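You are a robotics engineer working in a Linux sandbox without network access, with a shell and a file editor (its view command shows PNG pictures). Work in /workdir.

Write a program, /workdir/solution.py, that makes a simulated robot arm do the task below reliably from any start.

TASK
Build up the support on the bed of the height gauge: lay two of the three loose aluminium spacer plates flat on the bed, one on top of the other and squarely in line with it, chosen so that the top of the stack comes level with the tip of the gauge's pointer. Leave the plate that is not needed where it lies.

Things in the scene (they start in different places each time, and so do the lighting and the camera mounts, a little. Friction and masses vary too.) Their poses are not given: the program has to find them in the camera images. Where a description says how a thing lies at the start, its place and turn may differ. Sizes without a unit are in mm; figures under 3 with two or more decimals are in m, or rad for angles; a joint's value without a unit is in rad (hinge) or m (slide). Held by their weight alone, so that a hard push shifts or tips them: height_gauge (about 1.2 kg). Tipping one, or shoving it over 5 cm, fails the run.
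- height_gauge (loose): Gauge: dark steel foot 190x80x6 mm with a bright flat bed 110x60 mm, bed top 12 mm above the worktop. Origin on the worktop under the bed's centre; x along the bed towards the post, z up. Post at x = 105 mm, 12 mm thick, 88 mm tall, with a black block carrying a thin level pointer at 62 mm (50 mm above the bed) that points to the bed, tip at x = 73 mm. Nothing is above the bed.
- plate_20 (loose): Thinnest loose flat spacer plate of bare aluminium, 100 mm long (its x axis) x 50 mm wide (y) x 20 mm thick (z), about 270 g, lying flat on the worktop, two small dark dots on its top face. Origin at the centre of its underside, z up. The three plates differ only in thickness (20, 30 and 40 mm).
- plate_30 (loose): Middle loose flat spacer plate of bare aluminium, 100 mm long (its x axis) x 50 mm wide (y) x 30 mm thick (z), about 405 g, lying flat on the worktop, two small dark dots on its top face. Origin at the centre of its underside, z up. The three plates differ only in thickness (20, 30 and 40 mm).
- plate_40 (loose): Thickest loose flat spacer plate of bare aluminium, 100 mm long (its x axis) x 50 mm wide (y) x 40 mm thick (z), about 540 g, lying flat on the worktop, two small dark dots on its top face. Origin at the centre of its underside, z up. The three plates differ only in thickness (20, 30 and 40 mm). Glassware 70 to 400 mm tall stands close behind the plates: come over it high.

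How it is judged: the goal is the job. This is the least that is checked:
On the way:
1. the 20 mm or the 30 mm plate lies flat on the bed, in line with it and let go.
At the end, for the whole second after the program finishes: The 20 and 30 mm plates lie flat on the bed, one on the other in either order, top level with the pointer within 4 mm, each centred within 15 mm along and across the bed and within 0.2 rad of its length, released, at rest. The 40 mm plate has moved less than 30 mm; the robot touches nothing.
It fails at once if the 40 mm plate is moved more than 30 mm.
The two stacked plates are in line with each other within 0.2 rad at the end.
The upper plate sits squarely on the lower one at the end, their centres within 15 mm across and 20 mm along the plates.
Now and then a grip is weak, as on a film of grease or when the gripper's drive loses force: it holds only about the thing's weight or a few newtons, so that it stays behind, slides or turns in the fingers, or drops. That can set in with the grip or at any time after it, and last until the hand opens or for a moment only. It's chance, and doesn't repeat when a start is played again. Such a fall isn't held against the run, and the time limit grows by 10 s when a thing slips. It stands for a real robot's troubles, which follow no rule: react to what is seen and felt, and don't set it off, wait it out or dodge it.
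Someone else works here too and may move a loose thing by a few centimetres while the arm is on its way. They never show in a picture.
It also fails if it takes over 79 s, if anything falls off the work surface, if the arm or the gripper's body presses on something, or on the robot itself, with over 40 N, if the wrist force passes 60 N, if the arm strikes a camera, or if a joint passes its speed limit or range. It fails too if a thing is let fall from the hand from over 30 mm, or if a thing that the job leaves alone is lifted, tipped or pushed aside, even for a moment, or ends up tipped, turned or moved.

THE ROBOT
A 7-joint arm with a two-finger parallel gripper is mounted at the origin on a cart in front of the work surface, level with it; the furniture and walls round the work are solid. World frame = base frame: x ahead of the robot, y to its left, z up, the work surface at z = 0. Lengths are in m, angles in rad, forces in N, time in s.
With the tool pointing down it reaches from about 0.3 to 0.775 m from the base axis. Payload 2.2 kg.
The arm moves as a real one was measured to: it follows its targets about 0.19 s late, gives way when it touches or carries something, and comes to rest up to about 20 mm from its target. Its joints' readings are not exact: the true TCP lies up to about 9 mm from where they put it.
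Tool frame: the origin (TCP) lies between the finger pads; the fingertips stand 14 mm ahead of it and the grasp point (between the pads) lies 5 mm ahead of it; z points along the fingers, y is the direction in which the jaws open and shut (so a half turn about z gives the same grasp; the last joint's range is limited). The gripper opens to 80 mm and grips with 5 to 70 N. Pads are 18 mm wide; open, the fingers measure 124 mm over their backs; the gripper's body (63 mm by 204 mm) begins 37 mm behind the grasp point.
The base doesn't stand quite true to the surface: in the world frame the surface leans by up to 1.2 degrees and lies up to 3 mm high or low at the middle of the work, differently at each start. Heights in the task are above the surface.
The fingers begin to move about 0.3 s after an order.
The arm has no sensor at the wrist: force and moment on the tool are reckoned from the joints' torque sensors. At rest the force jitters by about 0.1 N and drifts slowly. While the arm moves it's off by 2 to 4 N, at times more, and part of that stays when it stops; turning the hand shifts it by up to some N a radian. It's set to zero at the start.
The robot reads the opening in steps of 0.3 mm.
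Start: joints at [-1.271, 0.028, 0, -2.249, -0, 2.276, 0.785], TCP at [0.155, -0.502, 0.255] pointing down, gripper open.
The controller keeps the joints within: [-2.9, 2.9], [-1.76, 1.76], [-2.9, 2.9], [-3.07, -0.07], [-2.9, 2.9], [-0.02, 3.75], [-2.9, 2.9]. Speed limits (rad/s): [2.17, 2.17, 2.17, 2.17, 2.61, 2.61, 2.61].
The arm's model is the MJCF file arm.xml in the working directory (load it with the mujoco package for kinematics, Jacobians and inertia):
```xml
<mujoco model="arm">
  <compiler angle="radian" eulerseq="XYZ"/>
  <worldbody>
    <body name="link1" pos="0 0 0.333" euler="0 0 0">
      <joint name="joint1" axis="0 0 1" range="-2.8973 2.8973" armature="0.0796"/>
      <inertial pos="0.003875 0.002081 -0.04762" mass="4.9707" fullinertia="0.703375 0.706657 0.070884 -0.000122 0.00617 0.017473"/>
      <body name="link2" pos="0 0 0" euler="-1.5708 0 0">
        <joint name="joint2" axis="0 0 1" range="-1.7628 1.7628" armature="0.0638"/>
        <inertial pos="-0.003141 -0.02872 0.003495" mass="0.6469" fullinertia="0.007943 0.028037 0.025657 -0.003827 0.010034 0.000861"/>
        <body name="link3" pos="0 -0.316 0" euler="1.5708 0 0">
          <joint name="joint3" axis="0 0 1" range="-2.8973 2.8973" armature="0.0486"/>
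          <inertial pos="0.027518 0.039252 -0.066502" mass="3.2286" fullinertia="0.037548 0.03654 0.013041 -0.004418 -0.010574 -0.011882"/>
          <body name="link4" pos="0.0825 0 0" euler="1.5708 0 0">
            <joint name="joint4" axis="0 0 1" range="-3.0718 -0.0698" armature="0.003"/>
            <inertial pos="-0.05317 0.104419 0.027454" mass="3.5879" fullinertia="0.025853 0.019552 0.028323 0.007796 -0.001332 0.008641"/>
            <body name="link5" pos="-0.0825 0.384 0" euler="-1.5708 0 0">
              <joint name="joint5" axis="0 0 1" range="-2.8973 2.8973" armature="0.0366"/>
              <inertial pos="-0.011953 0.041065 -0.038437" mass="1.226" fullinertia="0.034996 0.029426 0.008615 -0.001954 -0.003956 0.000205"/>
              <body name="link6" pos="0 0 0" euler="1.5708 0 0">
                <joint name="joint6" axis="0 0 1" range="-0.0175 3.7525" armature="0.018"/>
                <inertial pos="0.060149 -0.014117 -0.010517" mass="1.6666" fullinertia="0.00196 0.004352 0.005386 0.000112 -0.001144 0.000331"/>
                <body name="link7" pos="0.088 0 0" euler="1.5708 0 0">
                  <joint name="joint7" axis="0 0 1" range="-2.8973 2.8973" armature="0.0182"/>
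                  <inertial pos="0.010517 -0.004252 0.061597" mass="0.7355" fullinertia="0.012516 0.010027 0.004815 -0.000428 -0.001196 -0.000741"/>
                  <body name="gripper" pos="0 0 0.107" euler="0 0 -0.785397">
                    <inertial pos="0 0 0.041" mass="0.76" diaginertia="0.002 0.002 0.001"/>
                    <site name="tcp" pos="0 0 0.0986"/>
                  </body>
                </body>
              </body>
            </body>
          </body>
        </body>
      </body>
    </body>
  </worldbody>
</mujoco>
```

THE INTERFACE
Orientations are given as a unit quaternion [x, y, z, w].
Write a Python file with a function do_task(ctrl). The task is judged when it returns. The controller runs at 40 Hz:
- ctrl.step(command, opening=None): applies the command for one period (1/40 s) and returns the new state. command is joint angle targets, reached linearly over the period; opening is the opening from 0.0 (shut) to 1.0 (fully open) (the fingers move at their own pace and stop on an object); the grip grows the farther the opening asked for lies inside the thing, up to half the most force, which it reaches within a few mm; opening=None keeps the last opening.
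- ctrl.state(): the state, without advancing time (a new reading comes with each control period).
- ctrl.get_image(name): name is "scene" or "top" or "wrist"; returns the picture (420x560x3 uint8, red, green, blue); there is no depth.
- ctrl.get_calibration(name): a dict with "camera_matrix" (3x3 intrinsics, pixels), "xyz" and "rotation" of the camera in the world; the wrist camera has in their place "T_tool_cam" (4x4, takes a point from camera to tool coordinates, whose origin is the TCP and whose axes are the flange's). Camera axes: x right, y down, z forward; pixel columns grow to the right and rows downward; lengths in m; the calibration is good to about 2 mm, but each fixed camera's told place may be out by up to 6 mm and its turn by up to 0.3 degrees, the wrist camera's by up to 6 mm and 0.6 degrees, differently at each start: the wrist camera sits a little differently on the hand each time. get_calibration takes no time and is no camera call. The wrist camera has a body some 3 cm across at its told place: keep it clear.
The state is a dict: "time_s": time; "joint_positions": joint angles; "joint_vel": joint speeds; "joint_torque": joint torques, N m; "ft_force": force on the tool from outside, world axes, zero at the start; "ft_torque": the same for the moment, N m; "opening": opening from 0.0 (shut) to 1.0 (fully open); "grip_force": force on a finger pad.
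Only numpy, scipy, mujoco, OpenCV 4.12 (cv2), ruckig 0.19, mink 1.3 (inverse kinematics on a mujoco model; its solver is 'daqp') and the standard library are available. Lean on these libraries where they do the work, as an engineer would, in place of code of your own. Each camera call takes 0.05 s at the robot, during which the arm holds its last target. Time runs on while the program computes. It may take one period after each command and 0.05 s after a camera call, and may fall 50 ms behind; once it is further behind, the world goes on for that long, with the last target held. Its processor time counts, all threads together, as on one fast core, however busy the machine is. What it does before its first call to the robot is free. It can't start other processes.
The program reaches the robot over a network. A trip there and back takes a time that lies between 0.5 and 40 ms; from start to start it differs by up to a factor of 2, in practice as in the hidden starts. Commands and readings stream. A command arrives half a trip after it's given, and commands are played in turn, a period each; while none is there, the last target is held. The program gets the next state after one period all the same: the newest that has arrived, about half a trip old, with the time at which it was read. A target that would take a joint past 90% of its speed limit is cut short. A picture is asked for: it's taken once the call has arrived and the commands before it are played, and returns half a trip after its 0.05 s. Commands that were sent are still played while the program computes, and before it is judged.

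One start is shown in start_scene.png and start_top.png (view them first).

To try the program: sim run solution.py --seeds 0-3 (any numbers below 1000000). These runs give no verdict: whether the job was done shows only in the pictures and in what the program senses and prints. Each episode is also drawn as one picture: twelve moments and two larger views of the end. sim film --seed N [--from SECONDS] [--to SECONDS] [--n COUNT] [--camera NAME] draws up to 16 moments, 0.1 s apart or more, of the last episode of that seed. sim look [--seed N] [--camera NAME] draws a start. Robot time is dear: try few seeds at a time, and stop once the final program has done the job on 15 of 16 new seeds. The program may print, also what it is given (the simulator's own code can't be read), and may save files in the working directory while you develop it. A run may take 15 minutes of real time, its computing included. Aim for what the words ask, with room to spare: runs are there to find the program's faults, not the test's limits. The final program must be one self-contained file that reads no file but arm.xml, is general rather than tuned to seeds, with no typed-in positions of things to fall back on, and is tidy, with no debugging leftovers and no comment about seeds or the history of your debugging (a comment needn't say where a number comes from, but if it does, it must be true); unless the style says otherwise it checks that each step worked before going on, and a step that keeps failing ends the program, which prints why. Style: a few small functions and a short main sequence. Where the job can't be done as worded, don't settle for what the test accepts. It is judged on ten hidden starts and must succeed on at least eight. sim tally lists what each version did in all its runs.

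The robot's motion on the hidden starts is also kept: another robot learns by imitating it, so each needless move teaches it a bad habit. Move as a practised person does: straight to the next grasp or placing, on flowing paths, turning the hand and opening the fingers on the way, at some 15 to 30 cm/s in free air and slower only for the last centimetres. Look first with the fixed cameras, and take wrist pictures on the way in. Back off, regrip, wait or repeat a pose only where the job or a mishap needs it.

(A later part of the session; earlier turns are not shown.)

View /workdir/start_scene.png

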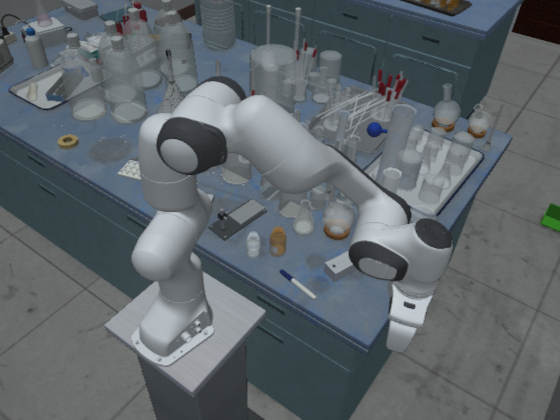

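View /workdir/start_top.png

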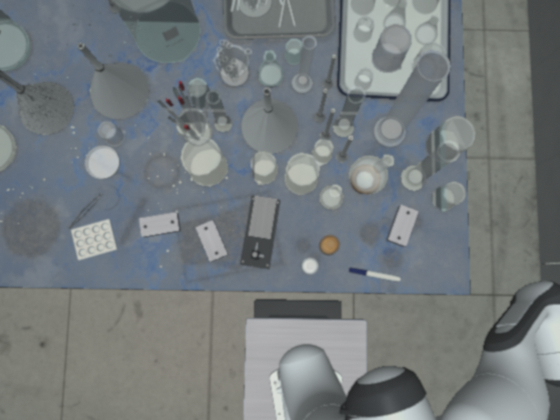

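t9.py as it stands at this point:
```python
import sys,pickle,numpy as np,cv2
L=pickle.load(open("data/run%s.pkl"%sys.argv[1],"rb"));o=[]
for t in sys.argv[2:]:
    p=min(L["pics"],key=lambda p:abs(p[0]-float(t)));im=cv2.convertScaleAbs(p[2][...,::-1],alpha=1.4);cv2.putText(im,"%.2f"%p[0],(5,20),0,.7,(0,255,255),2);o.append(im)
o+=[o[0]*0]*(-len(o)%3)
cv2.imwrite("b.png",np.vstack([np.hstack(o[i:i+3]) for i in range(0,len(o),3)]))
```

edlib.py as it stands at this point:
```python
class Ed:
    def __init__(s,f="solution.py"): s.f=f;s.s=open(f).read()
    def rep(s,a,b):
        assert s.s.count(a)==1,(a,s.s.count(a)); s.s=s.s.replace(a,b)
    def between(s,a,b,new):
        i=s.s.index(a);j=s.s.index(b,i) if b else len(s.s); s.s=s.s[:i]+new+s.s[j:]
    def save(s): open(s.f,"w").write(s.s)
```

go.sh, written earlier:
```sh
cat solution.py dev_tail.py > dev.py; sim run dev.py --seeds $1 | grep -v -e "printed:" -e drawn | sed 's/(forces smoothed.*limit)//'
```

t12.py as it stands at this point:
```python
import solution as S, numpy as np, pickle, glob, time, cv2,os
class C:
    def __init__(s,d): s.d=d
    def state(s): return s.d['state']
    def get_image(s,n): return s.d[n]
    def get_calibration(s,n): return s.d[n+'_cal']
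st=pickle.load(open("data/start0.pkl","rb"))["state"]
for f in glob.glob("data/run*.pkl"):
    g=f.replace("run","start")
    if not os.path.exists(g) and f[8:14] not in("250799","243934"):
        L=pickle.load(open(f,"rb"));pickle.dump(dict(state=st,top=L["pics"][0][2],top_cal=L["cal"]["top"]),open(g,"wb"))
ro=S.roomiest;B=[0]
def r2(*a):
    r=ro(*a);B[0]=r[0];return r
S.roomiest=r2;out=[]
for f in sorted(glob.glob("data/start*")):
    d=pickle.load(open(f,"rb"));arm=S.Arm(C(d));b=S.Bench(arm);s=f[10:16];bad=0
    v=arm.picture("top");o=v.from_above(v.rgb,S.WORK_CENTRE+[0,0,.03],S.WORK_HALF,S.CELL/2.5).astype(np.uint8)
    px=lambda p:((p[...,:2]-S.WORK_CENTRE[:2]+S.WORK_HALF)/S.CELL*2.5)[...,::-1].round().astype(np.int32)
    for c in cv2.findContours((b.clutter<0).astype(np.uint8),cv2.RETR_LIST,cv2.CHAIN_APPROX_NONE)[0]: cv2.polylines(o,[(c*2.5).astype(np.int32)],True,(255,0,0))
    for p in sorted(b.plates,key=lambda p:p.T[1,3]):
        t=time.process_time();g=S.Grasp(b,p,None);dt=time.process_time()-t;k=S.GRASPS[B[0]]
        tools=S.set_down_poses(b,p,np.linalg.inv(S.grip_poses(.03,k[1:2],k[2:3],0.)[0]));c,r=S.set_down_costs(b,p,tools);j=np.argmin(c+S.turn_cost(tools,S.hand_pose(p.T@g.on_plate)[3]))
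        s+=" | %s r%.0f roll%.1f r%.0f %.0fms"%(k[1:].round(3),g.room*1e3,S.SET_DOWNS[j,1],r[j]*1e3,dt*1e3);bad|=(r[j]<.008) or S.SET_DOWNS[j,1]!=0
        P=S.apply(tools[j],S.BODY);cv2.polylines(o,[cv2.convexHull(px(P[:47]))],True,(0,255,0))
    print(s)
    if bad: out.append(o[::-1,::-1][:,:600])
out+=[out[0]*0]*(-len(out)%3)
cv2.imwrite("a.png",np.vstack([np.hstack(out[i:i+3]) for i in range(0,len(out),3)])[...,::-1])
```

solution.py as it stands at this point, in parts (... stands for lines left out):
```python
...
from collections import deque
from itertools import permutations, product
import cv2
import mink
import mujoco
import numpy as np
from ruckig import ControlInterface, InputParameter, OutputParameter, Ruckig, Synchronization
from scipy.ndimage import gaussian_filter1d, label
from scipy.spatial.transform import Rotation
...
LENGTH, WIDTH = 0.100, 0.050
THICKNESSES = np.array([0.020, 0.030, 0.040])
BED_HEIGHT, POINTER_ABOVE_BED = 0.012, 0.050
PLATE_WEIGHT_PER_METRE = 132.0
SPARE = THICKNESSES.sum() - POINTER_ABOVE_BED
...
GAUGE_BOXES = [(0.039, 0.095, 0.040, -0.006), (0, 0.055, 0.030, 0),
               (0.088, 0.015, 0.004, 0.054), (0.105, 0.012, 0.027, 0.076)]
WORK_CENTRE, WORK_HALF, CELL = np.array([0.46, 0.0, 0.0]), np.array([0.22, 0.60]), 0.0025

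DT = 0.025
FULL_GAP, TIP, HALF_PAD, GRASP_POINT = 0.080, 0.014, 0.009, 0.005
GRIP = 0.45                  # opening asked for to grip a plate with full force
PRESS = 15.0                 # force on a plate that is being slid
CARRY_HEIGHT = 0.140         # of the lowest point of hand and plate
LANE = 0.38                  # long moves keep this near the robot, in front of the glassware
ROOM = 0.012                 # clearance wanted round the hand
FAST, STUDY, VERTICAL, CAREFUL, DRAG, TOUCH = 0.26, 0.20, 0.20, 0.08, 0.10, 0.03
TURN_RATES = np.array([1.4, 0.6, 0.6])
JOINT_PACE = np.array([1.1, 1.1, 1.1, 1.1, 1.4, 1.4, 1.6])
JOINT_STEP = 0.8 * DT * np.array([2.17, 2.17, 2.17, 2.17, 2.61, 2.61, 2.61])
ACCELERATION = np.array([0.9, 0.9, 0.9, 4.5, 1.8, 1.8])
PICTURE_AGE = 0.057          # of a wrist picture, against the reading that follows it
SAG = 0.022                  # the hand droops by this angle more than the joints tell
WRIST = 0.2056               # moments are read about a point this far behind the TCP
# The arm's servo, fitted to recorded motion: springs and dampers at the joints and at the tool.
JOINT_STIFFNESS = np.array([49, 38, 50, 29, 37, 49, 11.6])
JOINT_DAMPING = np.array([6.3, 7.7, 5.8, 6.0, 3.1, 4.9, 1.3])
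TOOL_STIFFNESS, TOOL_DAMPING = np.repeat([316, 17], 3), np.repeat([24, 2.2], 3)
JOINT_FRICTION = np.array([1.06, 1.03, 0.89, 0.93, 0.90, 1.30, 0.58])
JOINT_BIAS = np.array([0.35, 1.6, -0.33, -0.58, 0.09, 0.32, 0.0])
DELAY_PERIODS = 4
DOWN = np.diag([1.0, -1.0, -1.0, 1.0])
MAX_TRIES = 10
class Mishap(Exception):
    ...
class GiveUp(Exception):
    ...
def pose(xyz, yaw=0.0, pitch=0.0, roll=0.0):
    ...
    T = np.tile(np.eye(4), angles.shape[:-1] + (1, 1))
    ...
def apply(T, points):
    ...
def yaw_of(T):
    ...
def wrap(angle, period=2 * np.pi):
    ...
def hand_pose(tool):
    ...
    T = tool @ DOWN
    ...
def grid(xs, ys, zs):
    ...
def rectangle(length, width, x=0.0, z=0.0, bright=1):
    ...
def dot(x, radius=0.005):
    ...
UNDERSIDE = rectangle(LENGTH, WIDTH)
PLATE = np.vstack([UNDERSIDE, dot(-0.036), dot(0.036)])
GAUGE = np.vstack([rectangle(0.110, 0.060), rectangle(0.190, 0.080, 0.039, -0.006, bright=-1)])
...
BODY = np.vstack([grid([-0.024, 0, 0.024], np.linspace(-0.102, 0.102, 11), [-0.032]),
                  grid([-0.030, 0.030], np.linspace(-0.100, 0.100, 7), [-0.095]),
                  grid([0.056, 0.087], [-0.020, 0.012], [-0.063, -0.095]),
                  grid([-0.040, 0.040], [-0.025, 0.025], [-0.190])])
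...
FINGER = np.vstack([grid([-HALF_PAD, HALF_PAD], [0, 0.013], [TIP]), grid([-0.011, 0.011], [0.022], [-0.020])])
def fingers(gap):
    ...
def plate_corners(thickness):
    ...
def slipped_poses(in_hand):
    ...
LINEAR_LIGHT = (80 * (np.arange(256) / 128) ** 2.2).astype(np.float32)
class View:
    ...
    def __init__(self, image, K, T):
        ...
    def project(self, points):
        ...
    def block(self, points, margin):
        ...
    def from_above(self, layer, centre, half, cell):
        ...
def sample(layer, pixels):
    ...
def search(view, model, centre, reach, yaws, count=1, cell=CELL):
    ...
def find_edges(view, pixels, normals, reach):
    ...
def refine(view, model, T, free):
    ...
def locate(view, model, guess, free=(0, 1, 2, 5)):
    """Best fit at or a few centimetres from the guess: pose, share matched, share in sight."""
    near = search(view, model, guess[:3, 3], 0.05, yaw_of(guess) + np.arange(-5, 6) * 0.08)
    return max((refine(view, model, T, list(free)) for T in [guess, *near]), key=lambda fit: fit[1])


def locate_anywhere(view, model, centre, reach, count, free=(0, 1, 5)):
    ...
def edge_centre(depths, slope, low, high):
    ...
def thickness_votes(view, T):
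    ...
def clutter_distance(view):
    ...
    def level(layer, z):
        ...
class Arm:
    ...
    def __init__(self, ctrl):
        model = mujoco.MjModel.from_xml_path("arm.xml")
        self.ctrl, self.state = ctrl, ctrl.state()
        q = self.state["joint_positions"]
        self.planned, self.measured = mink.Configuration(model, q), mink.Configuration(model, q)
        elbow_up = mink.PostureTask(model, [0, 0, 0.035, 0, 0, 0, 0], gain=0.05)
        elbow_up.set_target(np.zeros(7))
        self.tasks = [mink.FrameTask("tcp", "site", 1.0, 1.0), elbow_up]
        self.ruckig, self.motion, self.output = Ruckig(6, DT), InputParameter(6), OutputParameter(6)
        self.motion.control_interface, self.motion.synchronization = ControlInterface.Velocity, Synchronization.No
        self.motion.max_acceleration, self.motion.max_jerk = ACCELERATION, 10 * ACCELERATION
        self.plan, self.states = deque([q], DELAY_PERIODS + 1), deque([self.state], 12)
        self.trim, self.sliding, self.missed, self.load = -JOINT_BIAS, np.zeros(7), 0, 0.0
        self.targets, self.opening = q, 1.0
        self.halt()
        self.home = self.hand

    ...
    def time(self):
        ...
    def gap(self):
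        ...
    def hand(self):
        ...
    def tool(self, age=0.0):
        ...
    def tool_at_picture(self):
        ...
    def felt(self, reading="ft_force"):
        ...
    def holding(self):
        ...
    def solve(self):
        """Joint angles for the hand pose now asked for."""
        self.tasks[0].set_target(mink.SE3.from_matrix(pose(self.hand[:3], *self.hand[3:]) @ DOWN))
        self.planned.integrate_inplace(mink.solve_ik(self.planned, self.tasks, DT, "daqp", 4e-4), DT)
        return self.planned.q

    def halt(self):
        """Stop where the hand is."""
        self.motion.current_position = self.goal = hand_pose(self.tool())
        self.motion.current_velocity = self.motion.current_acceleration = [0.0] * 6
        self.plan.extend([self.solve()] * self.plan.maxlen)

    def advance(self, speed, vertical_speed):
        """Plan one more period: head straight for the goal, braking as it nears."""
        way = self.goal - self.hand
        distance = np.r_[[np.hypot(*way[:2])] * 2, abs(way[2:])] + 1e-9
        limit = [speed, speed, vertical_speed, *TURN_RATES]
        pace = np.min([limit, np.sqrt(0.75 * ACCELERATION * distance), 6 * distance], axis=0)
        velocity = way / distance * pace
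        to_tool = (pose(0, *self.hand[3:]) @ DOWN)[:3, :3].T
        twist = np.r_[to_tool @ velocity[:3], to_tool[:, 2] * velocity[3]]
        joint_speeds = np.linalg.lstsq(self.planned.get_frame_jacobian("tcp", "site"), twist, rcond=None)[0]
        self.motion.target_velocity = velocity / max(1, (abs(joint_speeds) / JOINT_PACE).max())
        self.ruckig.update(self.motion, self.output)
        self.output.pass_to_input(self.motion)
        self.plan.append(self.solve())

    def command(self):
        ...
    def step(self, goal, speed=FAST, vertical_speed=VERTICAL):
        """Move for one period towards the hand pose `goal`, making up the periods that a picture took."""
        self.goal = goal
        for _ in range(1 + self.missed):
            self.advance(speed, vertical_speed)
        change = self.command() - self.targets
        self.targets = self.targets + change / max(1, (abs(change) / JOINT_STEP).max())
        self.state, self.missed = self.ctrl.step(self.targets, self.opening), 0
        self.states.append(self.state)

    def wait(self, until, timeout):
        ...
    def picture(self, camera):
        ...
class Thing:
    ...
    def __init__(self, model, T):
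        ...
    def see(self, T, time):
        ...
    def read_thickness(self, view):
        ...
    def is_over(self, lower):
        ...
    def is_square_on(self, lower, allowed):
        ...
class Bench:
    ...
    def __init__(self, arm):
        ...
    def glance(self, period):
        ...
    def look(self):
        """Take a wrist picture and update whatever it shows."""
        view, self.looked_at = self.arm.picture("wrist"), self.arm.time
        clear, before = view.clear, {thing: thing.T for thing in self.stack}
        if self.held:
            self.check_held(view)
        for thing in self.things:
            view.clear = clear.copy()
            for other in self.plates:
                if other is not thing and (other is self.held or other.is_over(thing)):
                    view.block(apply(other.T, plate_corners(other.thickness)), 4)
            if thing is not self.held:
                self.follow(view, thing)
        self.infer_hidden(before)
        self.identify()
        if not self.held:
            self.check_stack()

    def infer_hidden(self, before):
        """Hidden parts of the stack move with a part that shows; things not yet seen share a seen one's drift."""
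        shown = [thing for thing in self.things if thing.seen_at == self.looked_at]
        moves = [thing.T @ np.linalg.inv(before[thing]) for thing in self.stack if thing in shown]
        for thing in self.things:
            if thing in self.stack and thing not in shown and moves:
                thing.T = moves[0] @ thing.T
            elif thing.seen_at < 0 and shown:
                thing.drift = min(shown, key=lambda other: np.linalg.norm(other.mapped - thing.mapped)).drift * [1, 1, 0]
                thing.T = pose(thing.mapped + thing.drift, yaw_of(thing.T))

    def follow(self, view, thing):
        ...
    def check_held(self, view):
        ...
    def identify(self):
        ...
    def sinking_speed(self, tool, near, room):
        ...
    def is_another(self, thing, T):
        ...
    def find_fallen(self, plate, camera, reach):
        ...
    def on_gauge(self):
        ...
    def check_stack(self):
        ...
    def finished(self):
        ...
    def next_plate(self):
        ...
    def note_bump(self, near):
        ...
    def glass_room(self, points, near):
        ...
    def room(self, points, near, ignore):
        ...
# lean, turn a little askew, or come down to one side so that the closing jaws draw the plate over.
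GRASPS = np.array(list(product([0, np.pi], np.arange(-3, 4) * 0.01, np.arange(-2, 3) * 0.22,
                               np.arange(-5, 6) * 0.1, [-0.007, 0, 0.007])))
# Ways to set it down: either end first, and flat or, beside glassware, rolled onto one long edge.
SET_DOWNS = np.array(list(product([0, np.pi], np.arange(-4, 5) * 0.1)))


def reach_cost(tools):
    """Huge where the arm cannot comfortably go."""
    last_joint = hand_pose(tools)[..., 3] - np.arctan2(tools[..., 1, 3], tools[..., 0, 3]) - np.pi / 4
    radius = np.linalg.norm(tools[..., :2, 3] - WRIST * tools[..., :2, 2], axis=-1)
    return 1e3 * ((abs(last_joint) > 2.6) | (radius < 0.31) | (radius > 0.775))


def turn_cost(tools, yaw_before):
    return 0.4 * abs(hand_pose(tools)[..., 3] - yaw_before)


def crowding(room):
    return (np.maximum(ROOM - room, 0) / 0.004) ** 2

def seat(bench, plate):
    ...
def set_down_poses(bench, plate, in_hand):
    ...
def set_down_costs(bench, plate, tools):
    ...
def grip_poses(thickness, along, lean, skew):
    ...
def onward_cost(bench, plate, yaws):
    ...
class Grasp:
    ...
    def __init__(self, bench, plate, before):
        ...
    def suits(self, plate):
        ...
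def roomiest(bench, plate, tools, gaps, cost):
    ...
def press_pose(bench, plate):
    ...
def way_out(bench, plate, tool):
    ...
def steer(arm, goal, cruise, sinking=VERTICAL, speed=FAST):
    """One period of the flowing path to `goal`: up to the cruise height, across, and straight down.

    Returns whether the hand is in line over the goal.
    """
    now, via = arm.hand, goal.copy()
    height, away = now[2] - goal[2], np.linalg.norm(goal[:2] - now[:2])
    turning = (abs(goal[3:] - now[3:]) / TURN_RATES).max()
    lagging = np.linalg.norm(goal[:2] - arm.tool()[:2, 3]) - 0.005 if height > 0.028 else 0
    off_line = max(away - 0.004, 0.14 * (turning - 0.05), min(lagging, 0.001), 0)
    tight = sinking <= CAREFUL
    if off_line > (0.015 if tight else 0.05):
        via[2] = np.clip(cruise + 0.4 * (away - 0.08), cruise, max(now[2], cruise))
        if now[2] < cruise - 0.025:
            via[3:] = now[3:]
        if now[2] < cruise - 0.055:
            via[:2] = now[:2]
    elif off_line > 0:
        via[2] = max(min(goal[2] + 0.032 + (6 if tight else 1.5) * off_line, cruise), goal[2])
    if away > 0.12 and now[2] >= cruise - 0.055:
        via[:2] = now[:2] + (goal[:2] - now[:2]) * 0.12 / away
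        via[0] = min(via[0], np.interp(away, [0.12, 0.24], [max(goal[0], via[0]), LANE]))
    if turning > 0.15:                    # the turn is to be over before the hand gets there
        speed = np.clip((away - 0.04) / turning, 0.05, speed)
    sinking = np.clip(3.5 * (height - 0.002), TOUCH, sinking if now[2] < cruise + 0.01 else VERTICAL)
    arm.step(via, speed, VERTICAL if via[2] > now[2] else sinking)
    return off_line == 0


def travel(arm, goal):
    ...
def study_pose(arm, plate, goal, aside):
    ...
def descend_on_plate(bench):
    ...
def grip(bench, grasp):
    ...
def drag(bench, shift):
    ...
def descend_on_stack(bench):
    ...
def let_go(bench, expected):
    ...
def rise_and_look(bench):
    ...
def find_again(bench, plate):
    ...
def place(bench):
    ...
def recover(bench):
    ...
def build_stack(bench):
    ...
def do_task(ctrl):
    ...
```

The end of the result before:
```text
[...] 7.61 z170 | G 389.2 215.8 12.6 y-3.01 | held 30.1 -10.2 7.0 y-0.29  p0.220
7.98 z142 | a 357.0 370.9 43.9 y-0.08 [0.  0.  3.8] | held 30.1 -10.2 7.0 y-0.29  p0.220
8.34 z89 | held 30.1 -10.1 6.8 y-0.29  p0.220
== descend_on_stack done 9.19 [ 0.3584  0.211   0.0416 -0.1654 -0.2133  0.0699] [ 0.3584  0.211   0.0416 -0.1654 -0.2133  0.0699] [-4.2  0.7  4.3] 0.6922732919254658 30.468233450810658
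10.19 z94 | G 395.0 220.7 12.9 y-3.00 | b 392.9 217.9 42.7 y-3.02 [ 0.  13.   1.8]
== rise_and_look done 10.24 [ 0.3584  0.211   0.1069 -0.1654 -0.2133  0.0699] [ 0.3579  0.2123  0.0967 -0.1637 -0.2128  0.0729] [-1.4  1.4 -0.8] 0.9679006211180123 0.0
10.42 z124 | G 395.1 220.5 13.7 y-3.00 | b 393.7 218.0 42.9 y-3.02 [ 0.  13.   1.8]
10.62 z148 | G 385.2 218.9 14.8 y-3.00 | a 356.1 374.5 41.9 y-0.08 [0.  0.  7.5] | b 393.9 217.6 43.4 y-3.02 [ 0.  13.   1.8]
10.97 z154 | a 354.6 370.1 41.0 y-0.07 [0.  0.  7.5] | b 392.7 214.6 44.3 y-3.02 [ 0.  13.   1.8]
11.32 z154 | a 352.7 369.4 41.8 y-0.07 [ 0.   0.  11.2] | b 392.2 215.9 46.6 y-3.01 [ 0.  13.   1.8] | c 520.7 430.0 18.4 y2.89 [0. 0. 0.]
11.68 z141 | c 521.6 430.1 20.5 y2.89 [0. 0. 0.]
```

```bash
cd /workdir && python pl.py 241998 3 12; python - <<'E'
import pickle,numpy as np,cv2,glob
np.set_printoptions(precision=3,suppress=True)
L=pickle.load(open("data/run241998.pkl","rb"))
for s in L["steps"][100:400:15]: print("%.2f"%s[0],s[1],s[2],s[3]["joint_positions"]-s[2])
E
python t9.py 267268 7.61 10.19 10.62; python -c "
import cv2,glob,numpy as np
a=cv2.imread('b.png');f=lambda k:cv2.resize(cv2.imread(sorted(glob.glob('pics/film_*_%d.png'%k))[-1])[675:,:600],(560,420))
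cv2.imwrite('b.png',np.vstack([a,np.hstack([f(45),f(46),f(51)])]))"
```

View /workdir/a.png

View /workdir/b.png

```text
3.27 [ 0.379  0.13   0.15   0.132 -0.44   0.   ] [-0.264 -0.021  0.873 -2.883  0.973  3.361  0.268] [ 0.117 -0.036 -0.183 -0.062 -0.279 -0.031  0.232]
3.71 [ 0.389  0.165  0.094  0.131 -0.44   0.   ] [ 0.096  0.31   0.56  -2.754  0.921  3.595  0.312] [-0.099 -0.142  0.1   -0.039  0.108 -0.103 -0.095]
4.13 [ 0.39   0.167  0.032  0.13  -0.44   0.   ] [ 0.224  0.54   0.363 -2.712  0.626  3.744  0.545] [-0.018 -0.025  0.035 -0.007  0.045 -0.036 -0.037]
4.51 [ 0.39   0.167  0.023  0.13  -0.44   0.   ] [ 0.321  0.554  0.252 -2.713  0.531  3.741  0.651] [-0.013  0.021  0.019  0.005  0.019  0.007 -0.018]
4.94 [ 0.39   0.168  0.026  0.13  -0.44   0.   ] [ 0.4    0.534  0.166 -2.726  0.469  3.719  0.727] [-0.014  0.027  0.01   0.011  0.003  0.029 -0.009]
5.37 [ 0.39   0.168  0.1    0.13  -0.44   0.   ] [ 0.552  0.23   0.072 -2.803  0.665  3.499  0.598] [-0.048  0.074  0.028  0.002 -0.098  0.074  0.086]
5.86 [ 0.388  0.183  0.144  0.121 -0.44   0.   ] [ 0.806  0.157 -0.045 -2.566  1.792  3.398 -0.418] [-0.002 -0.056 -0.021 -0.15  -0.513 -0.028  0.487]
6.29 [ 0.384  0.251  0.162 -0.098 -0.44   0.   ] [ 0.823  0.289  0.047 -2.249  2.281  3.64  -0.646] [-0.026 -0.118 -0.055 -0.22  -0.28  -0.155  0.112]
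6.72 [ 0.435  0.337  0.164 -0.128 -0.44  -0.   ] [ 1.03   0.556 -0.219 -1.778  2.699  3.752 -1.033] [-0.163 -0.089  0.264 -0.141 -0.241 -0.051  0.242]
7.20 [ 0.508  0.398  0.164 -0.154 -0.44  -0.   ] [ 1.036  0.748 -0.328 -1.54   2.897  3.752 -1.203] [-0.017 -0.026  0.026 -0.015 -0.027 -0.044 -0.025]
7.63 [ 0.524  0.415  0.142 -0.16  -0.44  -0.   ] [ 1.013  0.826 -0.307 -1.46   2.897  3.752 -1.188] [ 0.005 -0.002  0.002  0.006 -0.007 -0.036 -0.034]
8.06 [ 0.525  0.416  0.108 -0.161 -0.44  -0.   ] [ 1.     0.901 -0.292 -1.393  2.897  3.752 -1.172] [ 0.016 -0.011 -0.013 -0.005 -0.007 -0.035 -0.022]
8.49 [ 0.525  0.416  0.074 -0.161 -0.44  -0.   ] [ 0.988  0.979 -0.28  -1.324  2.897  3.752 -1.157] [ 0.01  -0.013 -0.011 -0.012 -0.006 -0.035 -0.013]
8.92 [ 0.525  0.416  0.068 -0.161 -0.44  -0.   ] [ 0.986  0.993 -0.278 -1.311  2.897  3.752 -1.154] [ 0.002  0.002 -0.002  0.003 -0.006 -0.031 -0.003]
9.40 [ 0.527  0.418  0.07  -0.16  -0.44  -0.   ] [ 0.985  0.991 -0.277 -1.311  2.897  3.752 -1.157] [ 0.002  0.004 -0.     0.003 -0.006 -0.024  0.004]
9.82 [ 0.531  0.421  0.063 -0.158 -0.44   0.   ] [ 0.978  1.014 -0.273 -1.286  2.897  3.752 -1.158] [ 0.001 -0.011 -0.003 -0.016 -0.006 -0.013  0.001]
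10.26 [ 0.531  0.421  0.061 -0.158 -0.44   0.   ] [ 0.977  1.019 -0.272 -1.281  2.897  3.752 -1.158] [ 0.    -0.004 -0.002 -0.003 -0.006 -0.013 -0.001]
10.68 [ 0.532  0.421  0.06  -0.159 -0.44   0.   ] [ 0.977  1.02  -0.272 -1.28   2.897  3.752 -1.157] [ 0.     0.001 -0.    -0.003 -0.006 -0.013 -0.002]
11.12 [ 0.532  0.421  0.06  -0.158 -0.44  -0.   ] [ 0.976  1.021 -0.272 -1.279  2.897  3.752 -1.157] [-0.     0.     0.001 -0.004 -0.006 -0.013 -0.002]
11.59 [ 0.532  0.421  0.06  -0.158 -0.44  -0.   ] [ 0.977  1.021 -0.272 -1.279  2.897  3.752 -1.157] [-0.001  0.     0.001 -0.004 -0.006 -0.013 -0.   ]
```

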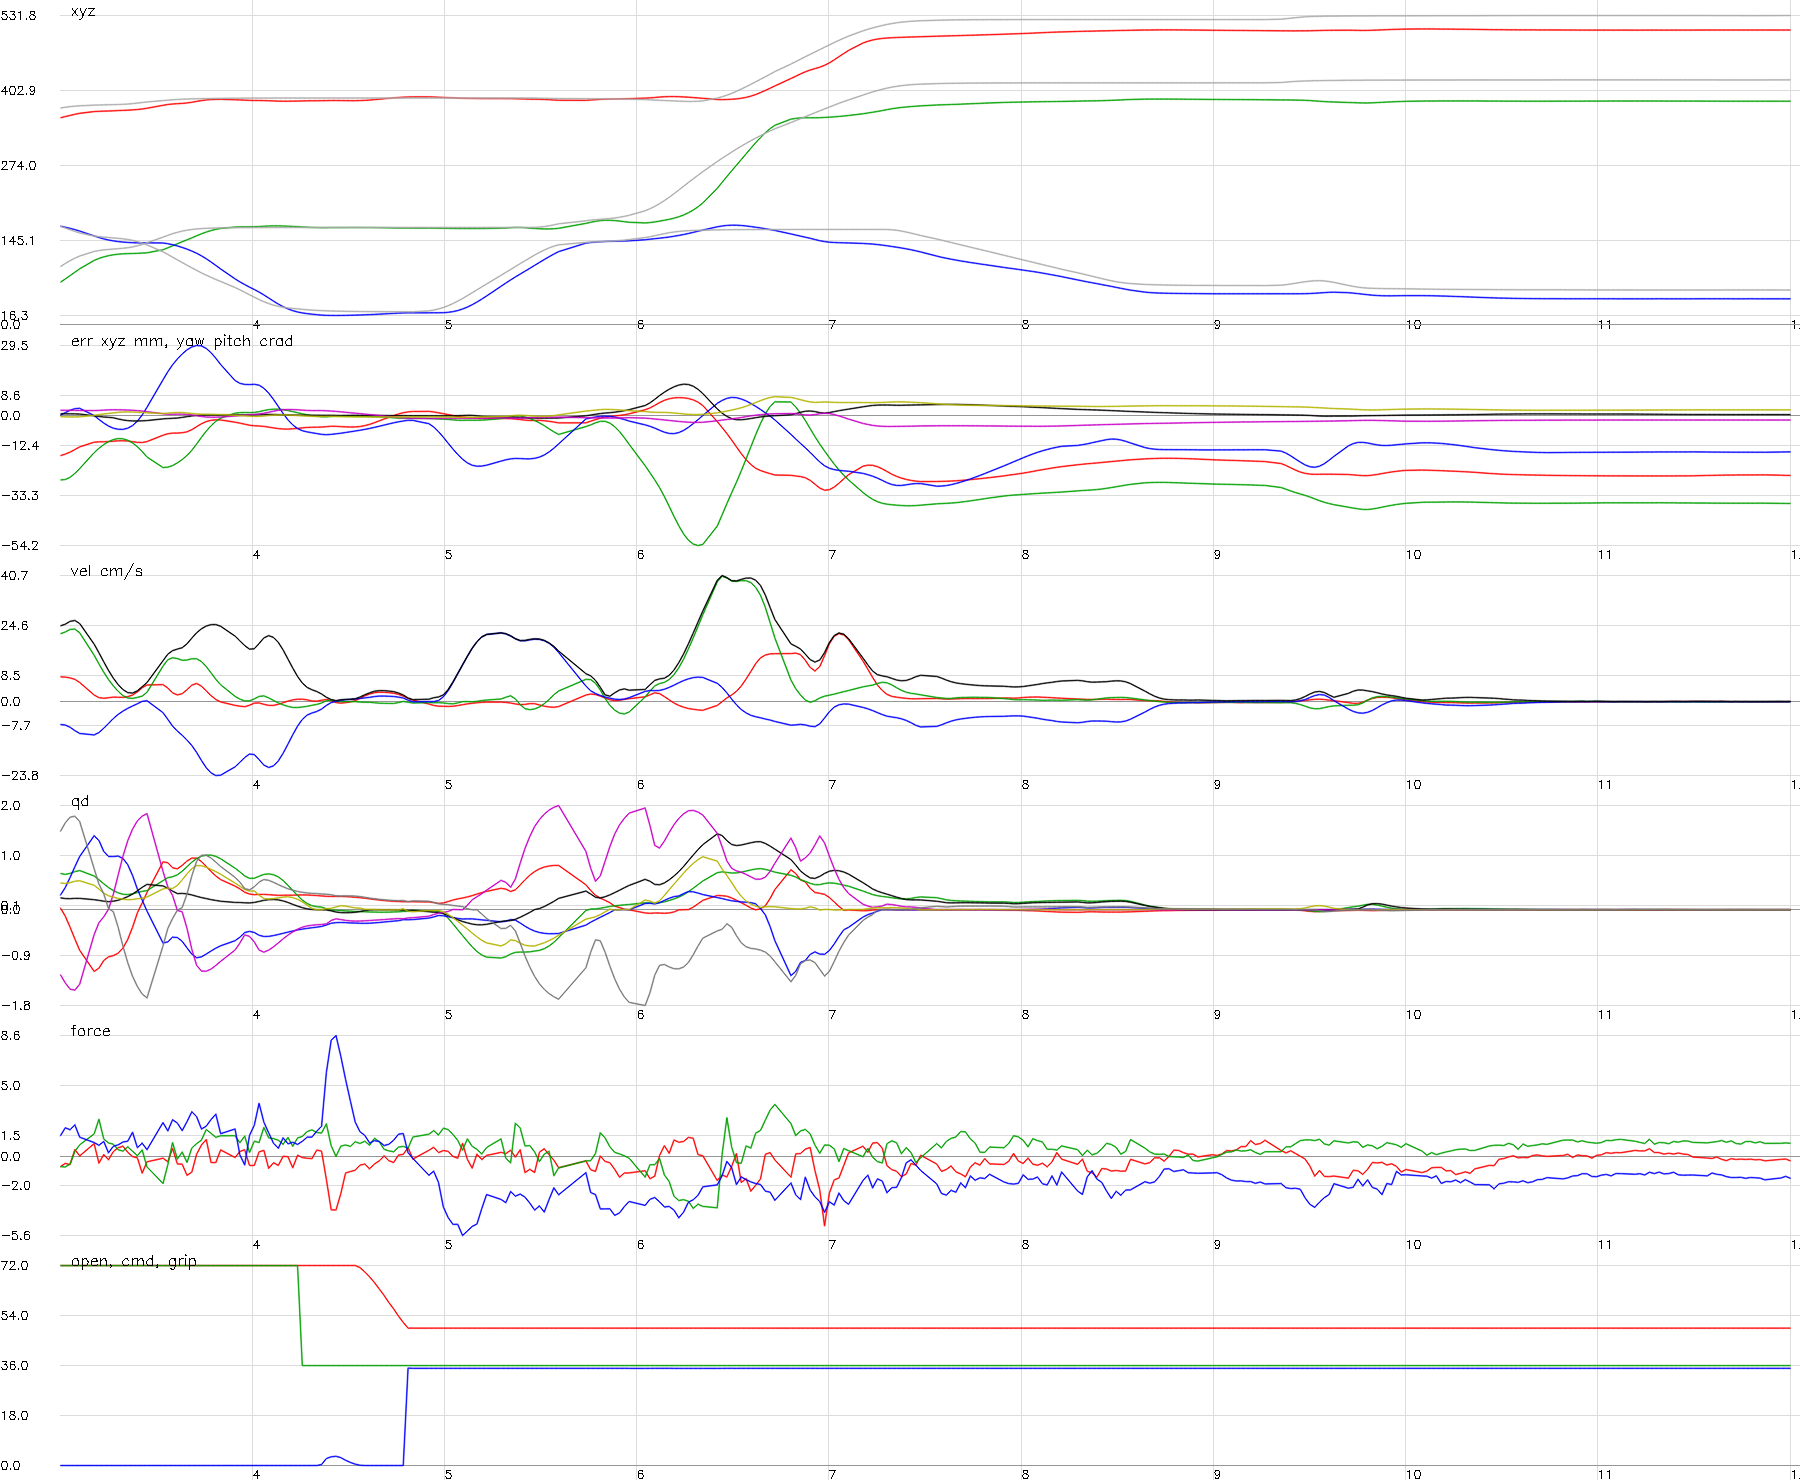

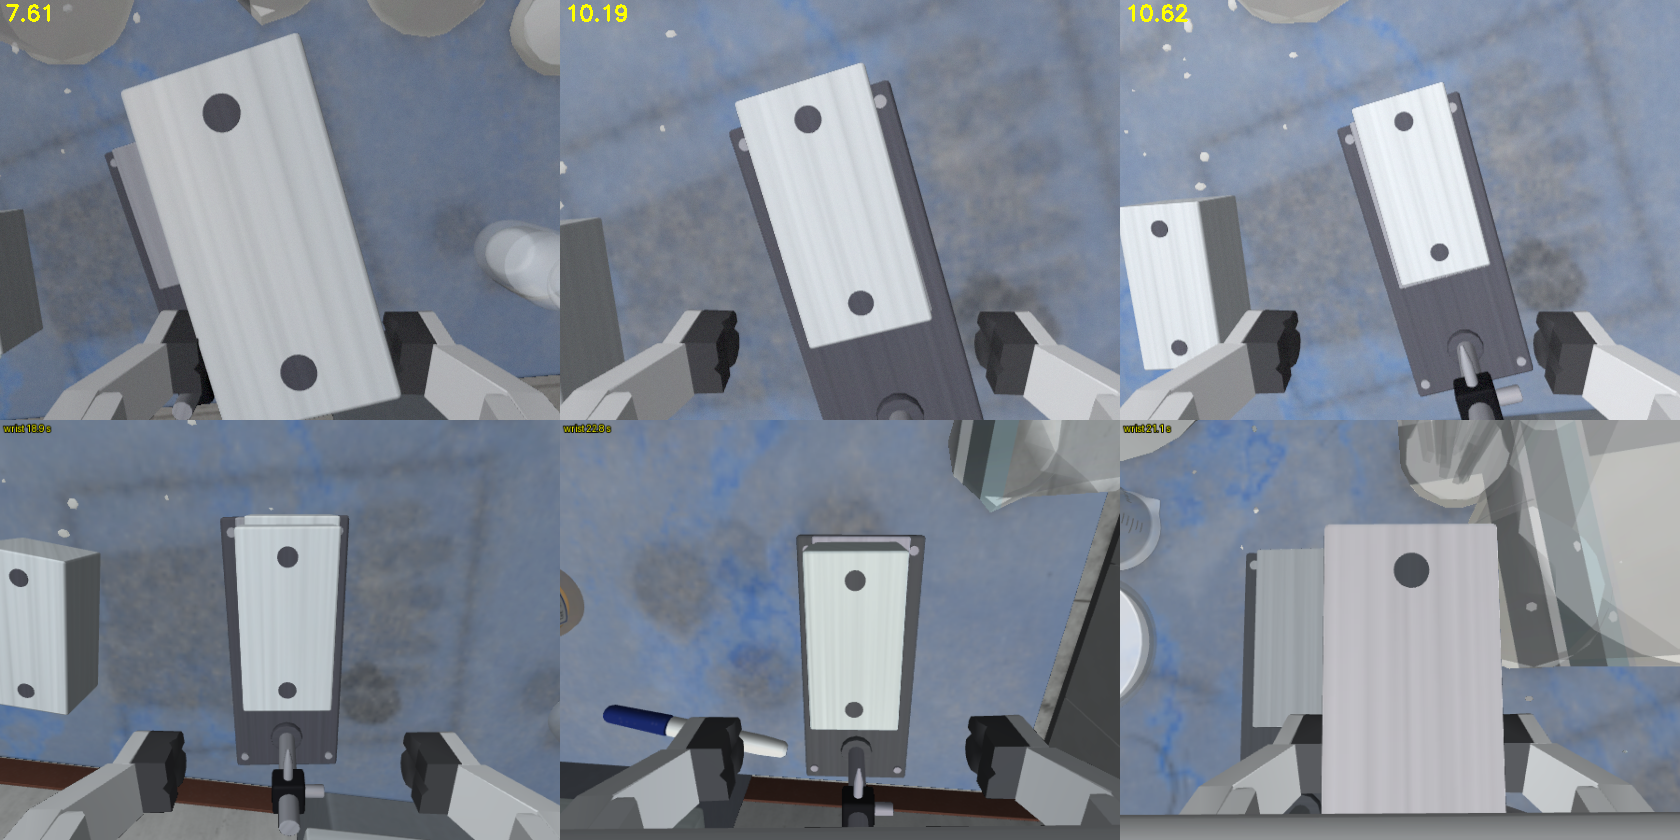

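```bash
cd /workdir && cat > t18.py <<'E'
import numpy as np,mink,mujoco,solution as S
np.set_printoptions(precision=2,suppress=True,linewidth=160)
m=mujoco.MjModel.from_xml_path("arm.xml");R=[]
for z in (.02,.08,.16,.24):
  for b in (-.4,0,.3):
    row=[]
    for r in (.3,.35,.4,.45,.5,.55,.6,.7):
        cf=mink.Configuration(m,np.array([0,0,0,-2.2,0,2.2,.785]));f=mink.FrameTask("tcp","site",1.,1.);T=S.pose([r,0,z],0,-b)@S.DOWN;f.set_target(mink.SE3.from_matrix(T))
        for _ in range(60): cf.integrate_inplace(mink.solve_ik(cf,[f],.025,"daqp",1e-2),.025)
        row.append(np.pi-cf.q[5])
        if -.1<row[-1]<.6: R.append([1,r,z,b,row[-1]])
    print(z,b,np.array(row))
R=np.array(R);x=np.linalg.lstsq(R[:,:4],R[:,4],rcond=None)[0];print(x,(R[:,:4]@x-R[:,4]))
E
python t18.py
```

```text
0.02 -0.4 [0.53 0.62 0.7  0.79 0.88 0.98 1.1  1.45]
0.02 0 [-0.09  0.01  0.1   0.2   0.29  0.38  0.48  0.71]
0.02 0.3 [-0.61 -0.52 -0.4  -0.29 -0.19 -0.09  0.01  0.23]
0.08 -0.4 [0.71 0.77 0.84 0.91 0.99 1.08 1.18 1.5 ]
0.08 0 [0.16 0.21 0.27 0.34 0.41 0.49 0.58 0.79]
0.08 0.3 [-0.4  -0.31 -0.22 -0.14 -0.06  0.03  0.11  0.31]
0.16 -0.4 [0.98 1.   1.04 1.09 1.15 1.23 1.32 1.62]
0.16 0 [0.53 0.51 0.53 0.56 0.61 0.66 0.73 0.92]
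0.16 0.3 [0.08 0.07 0.08 0.11 0.15 0.21 0.28 0.44]
0.24 -0.4 [1.25 1.24 1.25 1.28 1.33 1.39 1.48 1.81]
0.24 0 [0.87 0.81 0.78 0.79 0.81 0.85 0.9  1.07]
0.24 0.3 [0.55 0.44 0.39 0.37 0.38 0.41 0.46 0.59]
[-0.31  1.02  2.67 -1.29] [ 0.03  0.14  0.09  0.04  0.   -0.04 -0.08 -0.13  0.   -0.05 -0.16  0.05  0.05  0.03  0.02 -0.   -0.03 -0.07  0.08  0.05  0.01 -0.08 -0.11 -0.04 -0.    0.01
 -0.05  0.02  0.06  0.08  0.08  0.08  0.06  0.   -0.3  -0.14 -0.04  0.03  0.07  0.09  0.09  0.06]
```

```bash
cd /workdir && OMP_NUM_THREADS=1 python t12.py > /dev/null; cat > t19.py <<'E'
import sys,glob,pickle,numpy as np,mink
import solution as S
from multiprocessing import Pool
np.set_printoptions(precision=2,suppress=True,linewidth=160)
class C:
    def __init__(s,d): s.d=d;s.st=dict(d['state']);s.Q=[];s.E=[]
    def state(s): return s.st
    def get_image(s,n): return s.d[n]
    def get_calibration(s,n): return s.d[n+'_cal']
    def step(s,c,o):
        a=s.arm;s.Q.append(a.plan[-1]);s.E.append(np.linalg.norm(a.planned.get_transform_frame_to_world("tcp","site").translation()-a.hand[:3]))
        s.st=dict(s.st,joint_positions=a.plan[1],time_s=s.st["time_s"]+.025);return s.st
def goals(f):
    d=pickle.load(open(f,"rb"));arm=S.Arm(C(d));b=S.Bench(arm);G=[]
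    for p in sorted(b.plates,key=lambda p:p.T[1,3]):
        g=S.Grasp(b,p,None);h=S.hand_pose(p.T@g.on_plate);G.append(h)
        if g.shift is None:
            t=S.set_down_poses(b,p,g.in_hand);G.append(S.hand_pose(t[np.argmin(S.set_down_costs(b,p,t)[0]+S.turn_cost(t,h[3]))]))
        arm.motion.current_position=G[-1]
    return f,G
def run(a):
    (f,G),par=a;c=C(pickle.load(open(f,"rb")));arm=c.arm=S.Arm(c)
    if par:
        c3,c5,g,lim=par
        p=mink.PostureTask(arm.planned.model,[0,0,c3,0,c5,0,0],gain=g);p.set_target(np.zeros(7));arm.tasks[1]=p;arm.planned.model.jnt_range[4]=[-lim,lim]
    arm.command=lambda:arm.plan[-1]
    for g in G:
        for k in range(400):
            if S.steer(arm,g,.16) and arm.hand[2]-g[2]<.004: break
        for k in range(20): arm.step(g)
    Q=np.array(c.Q);v=abs(Q[4:]-Q[:-4]).max(0)/.1/(S.JOINT_STEP/.8/.025)
    return [len(Q)*.025,max(c.E)*1e3,v.max(),abs(np.diff(Q,axis=0)).sum(),abs(Q[:,2]).max(),abs(Q[:,4]).max(),Q[:,5].max(),abs(Q[:,6]).max(),-Q[:,3].min()]
if __name__=="__main__":
  with Pool(4) as P:
    GG=P.map(goals,sorted(glob.glob("data/start*")))
    for par in eval(sys.argv[1]):
        R=np.array(P.map(run,[(g,par) for g in GG]));print(par,"\n  mean",R.mean(0),"\n  p90 ",np.percentile(R,90,0),"\n  max ",R.max(0),[GG[i][0][10:16] for i in R.argmax(0)[:3]])
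E
python - <<'E'
from edlib import Ed
e=Ed()
e.between("def reach_cost","def turn_cost",'''def reach_cost(tools):
    """Huge where the arm is out of reach or a wrist joint nears the end of its range."""
    radius = np.linalg.norm(tools[..., :2, 3], axis=-1)
    outward = (tools[..., :2, 2] * tools[..., :2, 3]).sum(-1) / radius       # how far the fingers point away from the robot
    last_joint = hand_pose(tools)[..., 3] - np.arctan2(tools[..., 1, 3], tools[..., 0, 3]) - np.pi / 4
    return 1e3 * ((abs(last_joint) > 2.5) | (radius - WRIST * outward > 0.775) | (radius < 0.3) | (outward > 0.6 * radius))


''')
e.save()
E
echo "time err vmax len q3 q5 q6 q7 q4"; OMP_NUM_THREADS=1 python t19.py "[None,(.03,.02,.05,2.8),(.03,.03,.05,1.2),(.03,.05,.05,1.2),(.02,.02,.1,1.2),(.02,.04,.05,1.2),(.04,.04,.03,1.2)]"
```

```text
time err vmax len q3 q5 q6 q7 q4
None 
  mean [20.68  0.29  0.7  28.76  0.14  0.71  3.05  2.18  2.84] 
  p90  [22.25  0.55  0.91 39.63  0.23  1.42  3.24  2.71  2.93] 
  max  [28.45  1.25  1.31 48.45  0.31  1.94  3.33  2.9   2.98] ['232393', '236497', '289868']
(0.03, 0.02, 0.05, 2.8) 
  mean [20.65  0.33  0.69 28.66  0.25  0.56  3.09  2.12  2.84] 
  p90  [21.97  0.64  0.92 38.15  0.39  1.23  3.3   2.59  2.93] 
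  max  [28.45  1.77  1.18 45.71  0.57  1.62  3.39  2.9   2.98] ['232393', '236497', '289868']
(0.03, 0.03, 0.05, 1.2) 
  mean [20.64  0.51  0.7  29.62  0.37  0.5   3.1   2.09  2.84] 
  p90  [21.96  1.25  0.91 40.34  0.68  1.03  3.3   2.51  2.93] 
  max  [28.45  2.48  1.07 48.66  1.03  1.2   3.39  2.88  2.97] ['232393', '236497', '5.pkl']
(0.03, 0.05, 0.05, 1.2) 
  mean [20.74  1.63  0.75 31.51  0.7   0.45  3.11  2.06  2.84] 
  p90  [22.38  4.94  1.1  46.1   1.33  0.96  3.3   2.42  2.93] 
  max  [28.55  6.32  1.19 53.65  2.9   1.2   3.39  2.82  2.95] ['232393', '5.pkl', '5.pkl']
(0.02, 0.02, 0.1, 1.2) 
  mean [20.65  0.46  0.7  30.25  0.42  0.49  3.1   2.08  2.84] 
  p90  [21.97  1.03  0.93 40.97  0.8   1.02  3.3   2.46  2.93] 
  max  [28.45  2.78  1.08 49.95  1.18  1.2   3.39  2.88  2.97] ['232393', '236497', '289868']
(0.02, 0.04, 0.05, 1.2) 
  mean [20.78  1.96  0.76 32.91  0.86  0.47  3.11  2.06  2.84] 
  p90  [22.6   4.34  1.   50.89  2.62  0.94  3.3   2.42  2.92] 
  max  [28.62 20.91  2.4  59.41  2.9   1.2   3.39  2.79  2.96] ['232393', '236497', '236497']
(0.04, 0.04, 0.03, 1.2) 
  mean [20.64  0.65  0.7  28.98  0.32  0.51  3.1   2.1   2.84] 
  p90  [21.96  1.8   0.92 39.36  0.55  1.11  3.3   2.53  2.93] 
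  max  [28.45  3.47  1.09 46.91  0.92  1.2   3.39  2.89  2.97] ['232393', '5.pkl', '5.pkl']
```

```bash
cd /workdir && python - <<'E'
from edlib import Ed
e=Ed()
e.between("        self.ctrl, self.state = ctrl","        self.ruckig,",'''        model.jnt_range += [0.08, -0.08]
        model.jnt_range[4] = [-1.3, 1.3]      # so that the wrist cannot flip over
        self.ctrl, self.state = ctrl, ctrl.state()
        q = self.state["joint_positions"]
        self.planned, self.measured = mink.Configuration(model, q), mink.Configuration(model, q)
        upright = mink.PostureTask(model, [0, 0, 0.015, 0, 0.012, 0, 0], gain=0.05)
        upright.set_target(np.zeros(7))
        self.tasks = [mink.FrameTask("tcp", "site", 1.0, 0.3), upright]
        self.limits = [mink.ConfigurationLimit(model),
                       mink.VelocityLimit(model, {f"joint{k}": 0.65 * v for k, v in enumerate(JOINT_SPEEDS, 1)})]
''')
e.rep('"daqp", 4e-4)','"daqp", 1e-4, limits=self.limits)')
e.between("JOINT_PACE = ","ACCELERATION = np","JOINT_SPEEDS = np.array([2.17, 2.17, 2.17, 2.17, 2.61, 2.61, 2.61])\n")
e.rep("(abs(joint_speeds) / JOINT_PACE).max()","(abs(joint_speeds) / JOINT_SPEEDS).max() / 0.55")
e.rep("(abs(change) / JOINT_STEP).max()","(abs(change) / JOINT_SPEEDS).max() / (0.8 * DT)")
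e.rep('''        self.plan.extend([self.solve()] * self.plan.maxlen)
''','''        self.planned.update(self.state["joint_positions"])
        self.plan.extend([self.solve()] * self.plan.maxlen)
''')
e.rep('''    return max((refine(view, model, T, list(free)) for T in [guess, *near]), key=lambda fit: fit[1])
''','''    stayed, moved = (refine(view, model, T, list(free)) for T in [guess, *near])
    return moved if moved[1] > stayed[1] + 0.1 else stayed
''')
e.rep("        for thing in self.things:\n            view.clear","        for thing in sorted(self.things, key=lambda thing: -thing.T[2, 3]):\n            view.clear")
e.save()
E
sed -i 's|(S.JOINT_STEP/.8/.025)|S.JOINT_SPEEDS|; s|-Q\[:,3\].min()\]|-Q[:,3].min(),max(c.R)]|; s|s.Q=\[\];|s.Q=[];s.R=[];|; s|        s.st=dict(s.st,joint|        s.R.append(abs(a.planned.get_transform_frame_to_world("tcp","site").as_matrix()-S.pose(a.hand[:3],*a.hand[3:])@S.DOWN)[:3,:3].max());s.st=dict(s.st,joint|; s|;arm.planned.model.jnt_range\[4\]=\[-lim,lim\]||' t19.py; echo "time err vmax len q3 q5 q6 q7 q4 roterr"; OMP_NUM_THREADS=1 python t19.py "[None,(.015,.008,.05,0),(.02,.012,.03,0),(.012,.012,.05,0)]"
```

```text
time err vmax len q3 q5 q6 q7 q4 roterr
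None 
  mean [20.72  0.65  0.59 29.28  0.34  0.52  3.1   2.1   2.84  0.  ] 
  p90  [21.97  1.9   0.65 38.97  0.56  1.07  3.3   2.56  2.93  0.01] 
  max  [28.55  4.66  0.65 48.73  1.15  1.3   3.39  2.82  2.98  0.02] ['232393', '289868', '246320']
(0.015, 0.008, 0.05, 0) 
  mean [20.72  0.69  0.59 28.9   0.27  0.57  3.08  2.12  2.84  0.  ] 
  p90  [21.97  1.79  0.65 38.38  0.5   1.29  3.3   2.61  2.93  0.01] 
  max  [28.55  9.12  0.65 48.21  1.1   1.3   3.39  2.82  2.98  0.03] ['232393', '289868', '246320']
(0.02, 0.012, 0.03, 0) 
  mean [20.72  0.7   0.6  28.73  0.26  0.57  3.08  2.13  2.84  0.  ] 
  p90  [21.97  1.85  0.65 38.43  0.48  1.3   3.3   2.61  2.93  0.01] 
  max  [28.55  8.8   0.65 48.29  1.11  1.3   3.39  2.82  2.98  0.03] ['232393', '289868', '246320']
(0.012, 0.012, 0.05, 0) 
  mean [20.72  0.68  0.59 29.94  0.43  0.53  3.1   2.11  2.84  0.  ] 
  p90  [21.96  2.16  0.65 39.68  0.68  1.14  3.3   2.58  2.93  0.01] 
  max  [28.55  4.53  0.65 51.65  2.79  1.3   3.39  2.82  2.97  0.02] ['232393', '239395', '246320']
```

```bash
cd /workdir && python - <<'E'
from edlib import Ed
e=Ed()
e.rep('self.planned.update(self.state["joint_positions"])','self.planned.update(np.clip(self.state["joint_positions"], *self.planned.model.jnt_range.T))')
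e.rep('''[max(goal[0], via[0]), LANE]))
''','''[max(goal[0], via[0]), LANE]))
        via[:2] *= max(1, (LANE - 0.02) / np.linalg.norm(via[:2]))
''')
e.rep("# long moves keep this near the robot, in front of the glassware","# long moves pass this far from the robot, in front of the glassware")
e.save()
E
OMP_NUM_THREADS=1 python t19.py "[None]"; bash go.sh 51-54
```

```text
None 
  mean [20.72  0.65  0.59 29.27  0.34  0.52  3.1   2.1   2.84  0.  ] 
  p90  [21.97  1.9   0.65 38.97  0.56  1.07  3.3   2.56  2.93  0.01] 
  max  [28.58  4.66  0.65 48.73  1.15  1.3   3.39  2.82  2.98  0.02] ['232393', '289868', '246320']
seed 51: ran (19.92 s, 0.18 s of it while the program computed)
  peaks : {'wrist_N': 7.45, 'joint_speed': 0.74}
      0.1 grasp a t30 [ 0.   -0.03 -0.22  0.    0.  ] room 29 v0.20 cpu 32 
      0.4 grasp a t30 [ 0.   -0.03 -0.22  0.    0.  ] room 29 v0.20 cpu 32 
      0.7 grasp a t30 [ 0.   -0.03 -0.22  0.    0.  ] room 26 v0.20 cpu 52 
      0.9 grasp b t25 [ 0.    -0.03  -0.22   0.     0.007] room 9 v0.20 cpu 36 
      2.7 grasp b t25 [ 0.    -0.03  -0.22   0.     0.007] room 8 v0.20 cpu 104 
      3.1 grasp b t30 [ 0.    -0.03  -0.22   0.     0.007] room 12 v0.20 cpu 91 
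      9.8 grasp c t20 [ 0.   -0.03 -0.22  0.    0.  ] room 45 v0.20 cpu 52 
    Done: both plates lie squarely on the bed.
      final: ['30: -1.4 -0.1 29.1 y-0.01', '20: -3.9 -2.8 48.0 y-0.01'] [[0.0, 0.0, 19.6], [0.0, 4.0, 0.0], [24.0, 0.0, 0.0]]
      log 241998
seed 52: ran (20.71 s, 0.29 s of it while the program computed)
  peaks : {'wrist_N': 7.72, 'joint_speed': 0.6}
      0.1 grasp c t30 [ 0.     0.     0.     0.1   -0.007] room 5 v0.08 cpu 64 
      0.4 grasp c t30 [ 0.     0.     0.     0.1   -0.007] room 3 v0.08 cpu 76 
      10.2 grasp a t30 [0. 0. 0. 0. 0.] room 26 v0.20 cpu 35 
      10.7 grasp a t30 [0. 0. 0. 0. 0.] room 34 v0.20 cpu 36 
      11.3 grasp b t20 [ 3.142 -0.01   0.    -0.1    0.007] room 8 v0.08 cpu 40 
    Done: both plates lie squarely on the bed.
      final: ['20: -2.2 -1.8 49.7 y0.01', '30: -1.4 0.9 29.9 y-0.00'] [[0.0, 0.0, 0.0], [15.7, 0.4, 0.0], [0.0, 15.7, 0.0]]
      log 267619
seed 53: ran (20.63 s, 0.38 s of it while the program computed)
  peaks : {'wrist_N': 6.54, 'joint_speed': 0.71}
      0.1 grasp a t30 [0. 0. 0. 0. 0.] room 16 v0.16 cpu 36 
      0.5 grasp a t30 [0. 0. 0. 0. 0.] room 14 v0.14 cpu 75 
      0.8 grasp a t20 [0. 0. 0. 0. 0.] room 14 v0.14 cpu 84 
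      9.0 grasp c t35 [ 0.   -0.03 -0.22 -0.5   0.  ] room 7 v0.08 cpu 45 
      12.3 grasp c t30 [ 0.   -0.03 -0.22 -0.5   0.  ] room 7 v0.08 cpu 80 
    Done: both plates lie squarely on the bed.
      final: ['20: 0.0 0.5 19.5 y-0.01', '30: -4.5 -0.8 49.8 y-0.01'] [[27.8, 0.0, 0.0], [0.0, 0.0, 15.7], [0.0, 4.0, 0.0]]
      log 267367
seed 54: ran (24.6 s, 0.24 s of it while the program computed)
  peaks : {'wrist_N': 17.21, 'joint_speed': 0.73}; upsets: ['plate_20 was moved 30 mm at 9.0 s']
      0.1 grasp b t30 [3.142 0.01  0.    0.5   0.   ] room 3 v0.08 cpu 91 
      0.9 grasp b t30 [ 0.    -0.03  -0.22  -0.2    0.007] room 12 v0.12 cpu 44 [-0.039  0.023  0.   ]
      4.3 grasp b t30 [ 3.142  0.    -0.22   0.     0.   ] room 12 v0.12 cpu 71 
      13.8 grasp a t30 [ 0.   -0.03 -0.22  0.    0.  ] room 77 v0.20 cpu 40 
      14.7 grasp c t20 [ 0.   -0.03 -0.22  0.    0.  ] room 24 v0.20 cpu 32 
    Done: both plates lie squarely on the bed.
      final: ['30: -5.3 -2.0 28.2 y-0.01', '20: -4.3 -1.4 47.4 y-0.01'] [[0.0, 0.1, 15.9], [0.0, 12.0, 0.0], [11.9, 0.0, 0.0]]
      log 263771
4 run
```

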